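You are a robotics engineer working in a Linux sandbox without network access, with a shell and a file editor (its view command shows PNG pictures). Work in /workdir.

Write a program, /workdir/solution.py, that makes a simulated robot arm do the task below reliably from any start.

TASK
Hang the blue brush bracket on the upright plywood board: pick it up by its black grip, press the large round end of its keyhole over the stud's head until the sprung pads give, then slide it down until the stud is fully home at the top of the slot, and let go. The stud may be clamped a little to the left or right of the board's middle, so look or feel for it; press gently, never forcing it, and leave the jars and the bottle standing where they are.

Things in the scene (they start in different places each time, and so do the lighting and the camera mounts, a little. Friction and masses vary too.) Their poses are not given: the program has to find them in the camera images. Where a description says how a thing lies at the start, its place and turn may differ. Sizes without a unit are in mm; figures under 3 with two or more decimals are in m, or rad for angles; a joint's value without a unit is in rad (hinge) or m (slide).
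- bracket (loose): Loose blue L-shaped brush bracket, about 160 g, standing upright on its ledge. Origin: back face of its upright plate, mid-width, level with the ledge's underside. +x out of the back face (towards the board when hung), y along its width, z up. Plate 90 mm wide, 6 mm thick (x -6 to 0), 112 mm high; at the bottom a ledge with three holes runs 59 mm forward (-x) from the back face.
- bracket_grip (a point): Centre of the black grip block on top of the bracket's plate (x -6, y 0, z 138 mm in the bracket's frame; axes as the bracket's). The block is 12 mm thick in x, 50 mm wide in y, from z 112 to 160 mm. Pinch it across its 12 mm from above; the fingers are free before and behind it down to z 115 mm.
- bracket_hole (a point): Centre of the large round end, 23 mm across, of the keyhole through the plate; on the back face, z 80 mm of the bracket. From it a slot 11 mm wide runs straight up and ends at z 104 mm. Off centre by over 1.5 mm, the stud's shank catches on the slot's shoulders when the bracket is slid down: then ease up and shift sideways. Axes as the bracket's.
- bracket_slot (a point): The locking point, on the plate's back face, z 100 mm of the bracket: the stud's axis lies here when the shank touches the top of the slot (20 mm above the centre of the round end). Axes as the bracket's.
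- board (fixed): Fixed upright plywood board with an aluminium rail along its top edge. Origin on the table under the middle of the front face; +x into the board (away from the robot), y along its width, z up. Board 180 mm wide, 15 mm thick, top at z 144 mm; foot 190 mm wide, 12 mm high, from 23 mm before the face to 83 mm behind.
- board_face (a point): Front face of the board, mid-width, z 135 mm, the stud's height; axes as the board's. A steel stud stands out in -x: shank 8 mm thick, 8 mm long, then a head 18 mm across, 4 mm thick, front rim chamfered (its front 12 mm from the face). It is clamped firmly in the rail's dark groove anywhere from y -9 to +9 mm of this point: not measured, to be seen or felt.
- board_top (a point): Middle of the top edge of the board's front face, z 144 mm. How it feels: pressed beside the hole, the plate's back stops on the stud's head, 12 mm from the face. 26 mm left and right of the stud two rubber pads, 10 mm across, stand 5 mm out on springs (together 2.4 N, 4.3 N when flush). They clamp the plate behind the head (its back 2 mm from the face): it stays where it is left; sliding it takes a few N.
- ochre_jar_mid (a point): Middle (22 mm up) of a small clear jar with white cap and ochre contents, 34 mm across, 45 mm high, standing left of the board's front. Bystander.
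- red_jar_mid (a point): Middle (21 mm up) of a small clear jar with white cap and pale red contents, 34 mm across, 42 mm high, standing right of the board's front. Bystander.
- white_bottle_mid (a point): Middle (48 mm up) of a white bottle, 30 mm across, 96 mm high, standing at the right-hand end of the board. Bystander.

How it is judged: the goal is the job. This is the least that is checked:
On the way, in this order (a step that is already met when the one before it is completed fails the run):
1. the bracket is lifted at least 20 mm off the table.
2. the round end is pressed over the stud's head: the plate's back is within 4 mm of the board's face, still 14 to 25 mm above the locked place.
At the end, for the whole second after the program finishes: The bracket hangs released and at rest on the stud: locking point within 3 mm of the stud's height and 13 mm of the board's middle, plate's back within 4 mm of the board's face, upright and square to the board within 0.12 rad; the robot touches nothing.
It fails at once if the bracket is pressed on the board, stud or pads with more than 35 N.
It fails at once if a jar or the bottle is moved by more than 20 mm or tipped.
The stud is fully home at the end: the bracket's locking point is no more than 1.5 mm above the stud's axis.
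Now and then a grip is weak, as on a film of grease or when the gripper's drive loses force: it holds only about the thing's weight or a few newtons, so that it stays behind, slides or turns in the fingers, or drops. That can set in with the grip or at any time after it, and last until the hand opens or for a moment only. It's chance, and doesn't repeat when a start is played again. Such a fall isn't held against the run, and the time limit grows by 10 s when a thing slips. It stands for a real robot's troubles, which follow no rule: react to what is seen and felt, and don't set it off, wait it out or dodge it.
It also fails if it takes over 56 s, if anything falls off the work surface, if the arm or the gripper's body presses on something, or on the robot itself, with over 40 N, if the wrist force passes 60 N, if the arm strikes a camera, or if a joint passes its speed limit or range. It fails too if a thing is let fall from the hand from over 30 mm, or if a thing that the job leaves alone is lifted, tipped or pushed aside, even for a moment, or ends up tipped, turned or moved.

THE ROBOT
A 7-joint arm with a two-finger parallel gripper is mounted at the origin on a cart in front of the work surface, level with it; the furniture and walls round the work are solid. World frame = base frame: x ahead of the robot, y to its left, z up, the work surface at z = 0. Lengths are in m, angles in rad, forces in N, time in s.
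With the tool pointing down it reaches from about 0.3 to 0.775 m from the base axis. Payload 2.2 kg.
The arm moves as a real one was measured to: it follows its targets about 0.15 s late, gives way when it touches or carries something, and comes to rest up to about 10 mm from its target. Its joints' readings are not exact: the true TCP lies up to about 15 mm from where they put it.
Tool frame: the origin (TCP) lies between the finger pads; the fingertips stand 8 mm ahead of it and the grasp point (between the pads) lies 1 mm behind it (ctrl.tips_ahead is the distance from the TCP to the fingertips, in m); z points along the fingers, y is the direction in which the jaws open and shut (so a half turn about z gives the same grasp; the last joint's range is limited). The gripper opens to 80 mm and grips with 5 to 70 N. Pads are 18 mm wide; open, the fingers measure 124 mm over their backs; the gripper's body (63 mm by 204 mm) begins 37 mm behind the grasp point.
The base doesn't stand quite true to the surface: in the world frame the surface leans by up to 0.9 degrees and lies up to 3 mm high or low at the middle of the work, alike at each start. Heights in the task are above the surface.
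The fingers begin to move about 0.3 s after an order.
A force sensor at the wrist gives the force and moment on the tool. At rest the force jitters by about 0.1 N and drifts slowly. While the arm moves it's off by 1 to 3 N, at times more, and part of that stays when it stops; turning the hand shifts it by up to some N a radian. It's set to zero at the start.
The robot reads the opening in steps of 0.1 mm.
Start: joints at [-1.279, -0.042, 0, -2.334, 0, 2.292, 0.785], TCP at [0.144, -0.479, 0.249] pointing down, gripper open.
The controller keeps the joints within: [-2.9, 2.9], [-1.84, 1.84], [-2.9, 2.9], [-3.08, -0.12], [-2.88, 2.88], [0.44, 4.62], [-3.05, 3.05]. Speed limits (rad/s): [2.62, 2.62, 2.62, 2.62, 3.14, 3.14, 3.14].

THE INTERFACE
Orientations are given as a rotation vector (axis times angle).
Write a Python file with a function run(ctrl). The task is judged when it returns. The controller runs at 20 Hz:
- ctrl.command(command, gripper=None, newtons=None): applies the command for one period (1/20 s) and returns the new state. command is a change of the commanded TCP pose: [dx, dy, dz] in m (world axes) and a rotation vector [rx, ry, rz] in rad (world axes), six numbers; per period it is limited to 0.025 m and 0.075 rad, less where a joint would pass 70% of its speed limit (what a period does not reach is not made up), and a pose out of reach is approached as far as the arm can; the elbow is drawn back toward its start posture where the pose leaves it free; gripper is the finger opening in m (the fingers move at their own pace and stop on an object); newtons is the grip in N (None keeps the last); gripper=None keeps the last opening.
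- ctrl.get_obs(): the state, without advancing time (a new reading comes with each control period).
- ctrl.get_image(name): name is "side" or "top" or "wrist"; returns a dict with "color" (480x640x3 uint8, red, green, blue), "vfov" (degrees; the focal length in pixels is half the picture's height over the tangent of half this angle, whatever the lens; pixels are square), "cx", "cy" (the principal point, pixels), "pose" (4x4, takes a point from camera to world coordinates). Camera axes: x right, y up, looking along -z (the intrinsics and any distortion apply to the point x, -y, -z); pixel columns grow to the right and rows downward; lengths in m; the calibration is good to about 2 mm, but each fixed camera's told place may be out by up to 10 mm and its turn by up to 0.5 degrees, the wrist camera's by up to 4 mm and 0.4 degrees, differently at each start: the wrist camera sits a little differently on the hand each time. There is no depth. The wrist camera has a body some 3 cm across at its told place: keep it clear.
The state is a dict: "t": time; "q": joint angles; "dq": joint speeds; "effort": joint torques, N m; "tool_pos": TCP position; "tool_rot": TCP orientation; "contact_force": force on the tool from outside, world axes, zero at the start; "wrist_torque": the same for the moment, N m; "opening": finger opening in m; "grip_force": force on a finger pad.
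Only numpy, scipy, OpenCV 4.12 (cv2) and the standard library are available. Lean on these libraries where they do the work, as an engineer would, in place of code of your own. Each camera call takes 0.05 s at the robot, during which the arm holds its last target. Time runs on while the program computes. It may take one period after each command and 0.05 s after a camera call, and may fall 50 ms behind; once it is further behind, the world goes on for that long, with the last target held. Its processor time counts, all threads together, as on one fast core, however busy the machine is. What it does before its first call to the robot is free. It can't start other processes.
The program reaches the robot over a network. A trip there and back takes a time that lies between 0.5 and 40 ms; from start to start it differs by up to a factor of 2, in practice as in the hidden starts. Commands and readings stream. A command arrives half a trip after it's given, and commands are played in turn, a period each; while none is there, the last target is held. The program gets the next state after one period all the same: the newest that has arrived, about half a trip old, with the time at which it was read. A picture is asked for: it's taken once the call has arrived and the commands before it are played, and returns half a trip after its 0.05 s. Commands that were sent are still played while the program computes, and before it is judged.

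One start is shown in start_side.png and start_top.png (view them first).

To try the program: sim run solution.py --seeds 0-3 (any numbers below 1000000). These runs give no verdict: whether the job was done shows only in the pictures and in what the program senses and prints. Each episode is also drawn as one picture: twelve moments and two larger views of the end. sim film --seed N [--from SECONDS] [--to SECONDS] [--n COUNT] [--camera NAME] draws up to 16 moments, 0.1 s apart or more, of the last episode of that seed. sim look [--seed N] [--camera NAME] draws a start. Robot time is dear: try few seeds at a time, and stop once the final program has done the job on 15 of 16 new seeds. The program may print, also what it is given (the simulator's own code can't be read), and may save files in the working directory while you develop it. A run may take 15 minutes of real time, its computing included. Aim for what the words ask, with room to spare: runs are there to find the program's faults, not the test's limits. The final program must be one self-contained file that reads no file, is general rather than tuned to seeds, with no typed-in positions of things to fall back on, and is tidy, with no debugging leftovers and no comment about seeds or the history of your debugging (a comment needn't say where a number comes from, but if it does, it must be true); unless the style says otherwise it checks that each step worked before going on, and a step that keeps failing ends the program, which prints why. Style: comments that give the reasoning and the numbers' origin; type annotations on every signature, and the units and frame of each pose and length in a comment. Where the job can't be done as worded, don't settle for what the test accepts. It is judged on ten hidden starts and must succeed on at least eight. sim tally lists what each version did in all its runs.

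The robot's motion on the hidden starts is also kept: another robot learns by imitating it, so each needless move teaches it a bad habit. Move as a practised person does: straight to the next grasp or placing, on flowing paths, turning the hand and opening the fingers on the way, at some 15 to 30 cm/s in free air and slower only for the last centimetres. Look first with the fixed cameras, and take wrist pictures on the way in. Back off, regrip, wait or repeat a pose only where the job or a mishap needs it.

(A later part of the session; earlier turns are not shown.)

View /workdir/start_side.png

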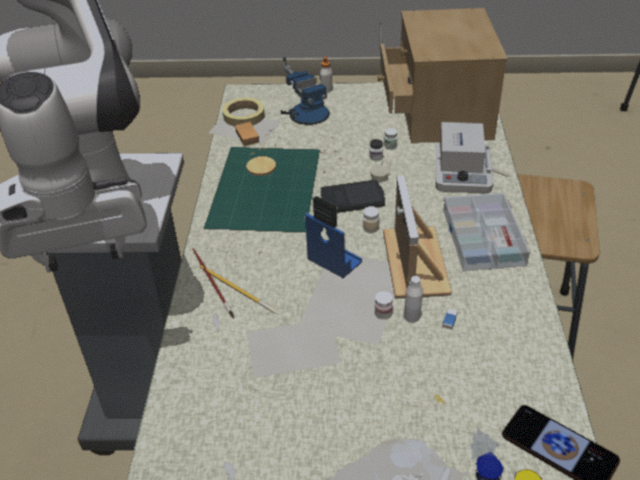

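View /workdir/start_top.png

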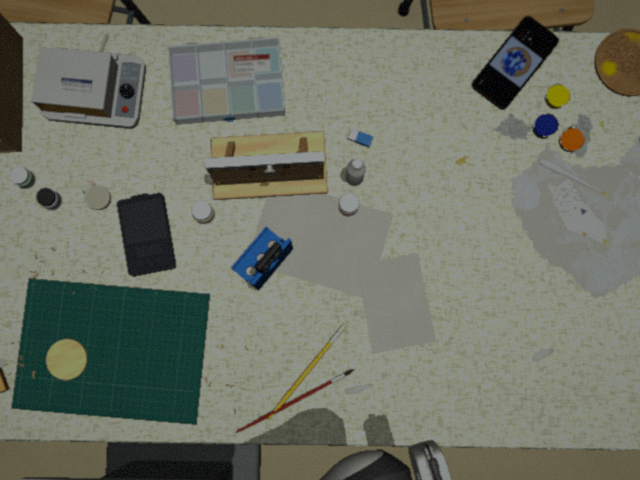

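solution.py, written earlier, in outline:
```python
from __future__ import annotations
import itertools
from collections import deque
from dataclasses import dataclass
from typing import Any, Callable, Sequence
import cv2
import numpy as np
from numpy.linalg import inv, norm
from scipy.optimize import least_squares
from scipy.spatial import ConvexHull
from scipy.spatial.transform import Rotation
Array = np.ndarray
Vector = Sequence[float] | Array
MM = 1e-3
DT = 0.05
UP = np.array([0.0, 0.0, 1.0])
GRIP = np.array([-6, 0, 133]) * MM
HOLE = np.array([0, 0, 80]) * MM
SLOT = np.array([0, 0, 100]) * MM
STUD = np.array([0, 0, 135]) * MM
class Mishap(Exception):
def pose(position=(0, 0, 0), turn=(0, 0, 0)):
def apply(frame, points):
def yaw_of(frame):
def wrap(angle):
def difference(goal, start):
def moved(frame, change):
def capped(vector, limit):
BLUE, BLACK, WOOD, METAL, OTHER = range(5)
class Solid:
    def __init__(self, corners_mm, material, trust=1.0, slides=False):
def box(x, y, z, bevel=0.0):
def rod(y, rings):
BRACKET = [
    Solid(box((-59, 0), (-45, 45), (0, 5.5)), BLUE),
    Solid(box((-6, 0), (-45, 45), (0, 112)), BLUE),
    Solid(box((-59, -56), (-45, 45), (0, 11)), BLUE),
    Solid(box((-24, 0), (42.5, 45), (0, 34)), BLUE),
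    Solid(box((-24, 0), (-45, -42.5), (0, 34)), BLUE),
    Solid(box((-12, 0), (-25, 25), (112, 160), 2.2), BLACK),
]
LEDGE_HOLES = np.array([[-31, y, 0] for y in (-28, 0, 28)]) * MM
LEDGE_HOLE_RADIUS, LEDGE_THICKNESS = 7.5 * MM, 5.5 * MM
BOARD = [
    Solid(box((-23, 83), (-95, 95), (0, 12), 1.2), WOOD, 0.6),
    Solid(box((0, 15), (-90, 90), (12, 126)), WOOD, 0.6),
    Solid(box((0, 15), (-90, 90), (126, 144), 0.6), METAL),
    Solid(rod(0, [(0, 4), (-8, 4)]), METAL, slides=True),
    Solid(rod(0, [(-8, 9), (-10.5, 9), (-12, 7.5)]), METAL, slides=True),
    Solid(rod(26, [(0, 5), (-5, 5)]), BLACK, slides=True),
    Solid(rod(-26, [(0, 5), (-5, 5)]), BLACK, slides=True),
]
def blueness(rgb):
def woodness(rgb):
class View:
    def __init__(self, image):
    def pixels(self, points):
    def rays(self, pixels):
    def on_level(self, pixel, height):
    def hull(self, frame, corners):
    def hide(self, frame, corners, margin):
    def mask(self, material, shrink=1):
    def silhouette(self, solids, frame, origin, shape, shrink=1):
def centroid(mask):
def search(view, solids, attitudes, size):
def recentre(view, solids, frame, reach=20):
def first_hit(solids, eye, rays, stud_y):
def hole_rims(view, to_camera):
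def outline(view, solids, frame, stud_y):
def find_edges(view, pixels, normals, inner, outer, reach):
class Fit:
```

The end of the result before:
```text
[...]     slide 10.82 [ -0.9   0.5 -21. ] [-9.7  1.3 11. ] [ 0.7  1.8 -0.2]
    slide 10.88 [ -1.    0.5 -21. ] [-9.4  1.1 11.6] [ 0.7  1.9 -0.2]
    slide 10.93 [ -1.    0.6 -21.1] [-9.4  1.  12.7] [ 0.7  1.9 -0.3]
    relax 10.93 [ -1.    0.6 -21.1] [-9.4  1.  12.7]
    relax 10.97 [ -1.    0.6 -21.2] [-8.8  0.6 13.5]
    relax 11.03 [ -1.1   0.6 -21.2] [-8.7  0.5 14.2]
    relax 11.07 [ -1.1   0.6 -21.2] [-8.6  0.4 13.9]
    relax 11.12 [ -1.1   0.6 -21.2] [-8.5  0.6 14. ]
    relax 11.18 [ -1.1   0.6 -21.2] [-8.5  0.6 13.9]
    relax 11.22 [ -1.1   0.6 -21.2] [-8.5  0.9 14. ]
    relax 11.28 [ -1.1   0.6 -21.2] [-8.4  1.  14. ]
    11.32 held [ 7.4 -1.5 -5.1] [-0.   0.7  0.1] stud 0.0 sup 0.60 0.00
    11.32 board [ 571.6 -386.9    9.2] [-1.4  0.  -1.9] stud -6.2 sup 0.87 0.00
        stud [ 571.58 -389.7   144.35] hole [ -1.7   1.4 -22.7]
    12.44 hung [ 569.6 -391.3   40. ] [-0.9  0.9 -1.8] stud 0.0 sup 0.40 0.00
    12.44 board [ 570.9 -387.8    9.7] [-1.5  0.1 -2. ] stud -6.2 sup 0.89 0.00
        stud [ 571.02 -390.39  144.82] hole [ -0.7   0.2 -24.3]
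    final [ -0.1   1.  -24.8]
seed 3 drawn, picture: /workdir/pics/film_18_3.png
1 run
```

View /workdir/pics/film_18_3.png

```bash
cd /workdir; cat > dev/show.py <<'E'
import sys,pickle;sys.path.insert(0,'/workdir')
import solution as S,numpy as np,cv2
from scipy.spatial.transform import Rotation
np.set_printoptions(precision=2,suppress=True,linewidth=200)
def tile(ims,cols):
    rows=[]
    for j in range(0,len(ims),cols):
        h=max(i.shape[0] for i in ims[j:j+cols]);rows.append(np.hstack([np.pad(i,((0,h-i.shape[0]),(0,4),(0,0))) for i in ims[j:j+cols]]))
    w=max(r.shape[1] for r in rows);return np.vstack([np.pad(r,((0,4),(0,w-r.shape[1]),(0,0))) for r in rows])
def draw(v,items,k=3,pad=15):
    D=[]
    for solids,T,sy,hid in items:
        v.hidden=hid;P,uv,N,own,bey=S.outline(v,solids,T,sy)
        if len(P)<3: continue
        off,ok=S.find_edges(v,uv,N,np.array([s.material for s in solids])[own],bey,2);D.append((uv,N,off,ok))
    if not D: return v.rgb[...,::-1].astype(np.uint8)
    uv,N,off,ok=[np.concatenate(a) for a in zip(*D)]
    lo=np.maximum(uv.min(0)-pad,0).astype(int);hi=(uv.max(0)+pad).astype(int)
    im=cv2.resize(((v.rgb[lo[1]:hi[1],lo[0]:hi[0],::-1]/255)**.6*255).astype(np.uint8),None,fx=k,fy=k,interpolation=cv2.INTER_CUBIC)
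    for p,n,o,g in zip(uv,N,off,ok):
        a=((p-lo+.5)*k).astype(int);b=((p+n*o-lo+.5)*k).astype(int)
        cv2.circle(im,tuple(map(int,a)),1,(0,255,0) if g and abs(o)<1 else (0,0,255),-1)
        if g and abs(o)>=1: cv2.line(im,tuple(map(int,a)),tuple(map(int,b)),(0,255,255),1)
    return im
def load(n): return pickle.load(open(f'/workdir/data/{n}.pkl','rb'))
if __name__=='__main__':
    R=load(sys.argv[1]);idx=[int(a) for a in sys.argv[2:]] or range(len(R['img']));out=[]
    print([(i,n,round(R['cmd'][max(c-1,0)][3]['t'],2)) for i,(n,d,c) in enumerate(R['img'])])
    for i in idx:
        i%=len(R['img']);v=S.View(R['img'][i][1]);last={}
        for j,vp,hid,kind,a,k,r in R['fit']:
            if np.array_equal(vp,v.pose) and j>=i and j<=i+2 and (kind not in last or r['support']>last[kind][1]): last[kind]=((S.BRACKET if kind=='bracket' else S.BOARD,r['pose'],r['stud_y'],hid),r['support'])
        out.append(draw(v,[a for a,_ in last.values()]))
    m=tile(out,3);s=min(1,2400/max(m.shape));cv2.imwrite('/workdir/m.png',cv2.resize(m,None,fx=s,fy=s,interpolation=cv2.INTER_AREA))
E
python3 dev/show.py r22678042 4 5 6 7 8 9
```

View /workdir/m.png

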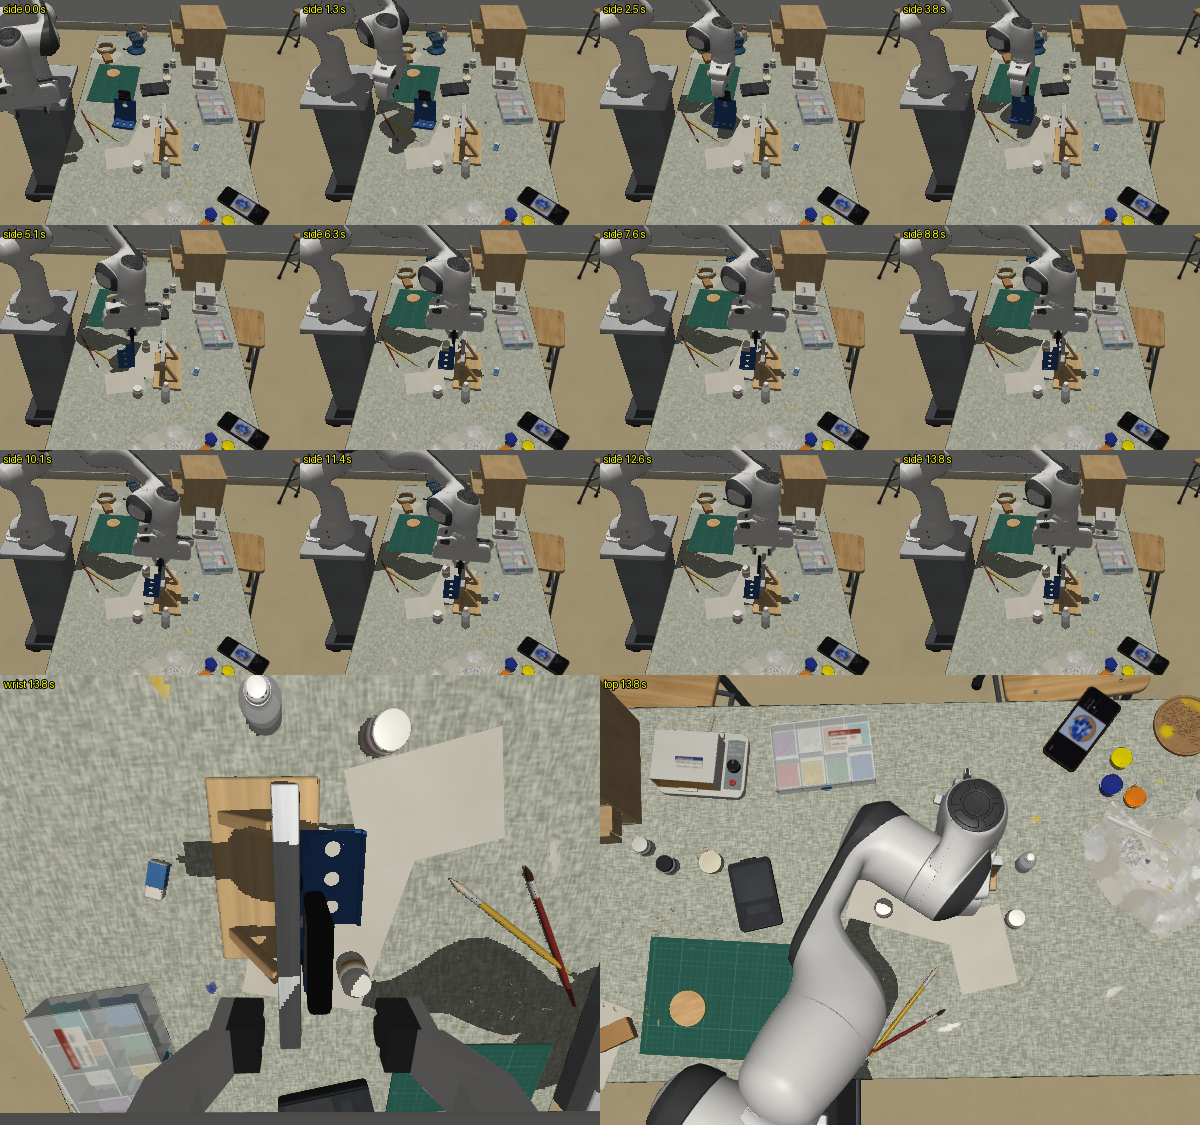

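```text
[(0, 'wrist', 0.24), (1, 'top', 0.24), (2, 'wrist', 1.39), (3, 'wrist', 1.86), (4, 'wrist', 3.77), (5, 'wrist', 5.23), (6, 'wrist', 5.55), (7, 'wrist', 5.87), (8, 'wrist', 11.32), (9, 'wrist', 12.44)]
```

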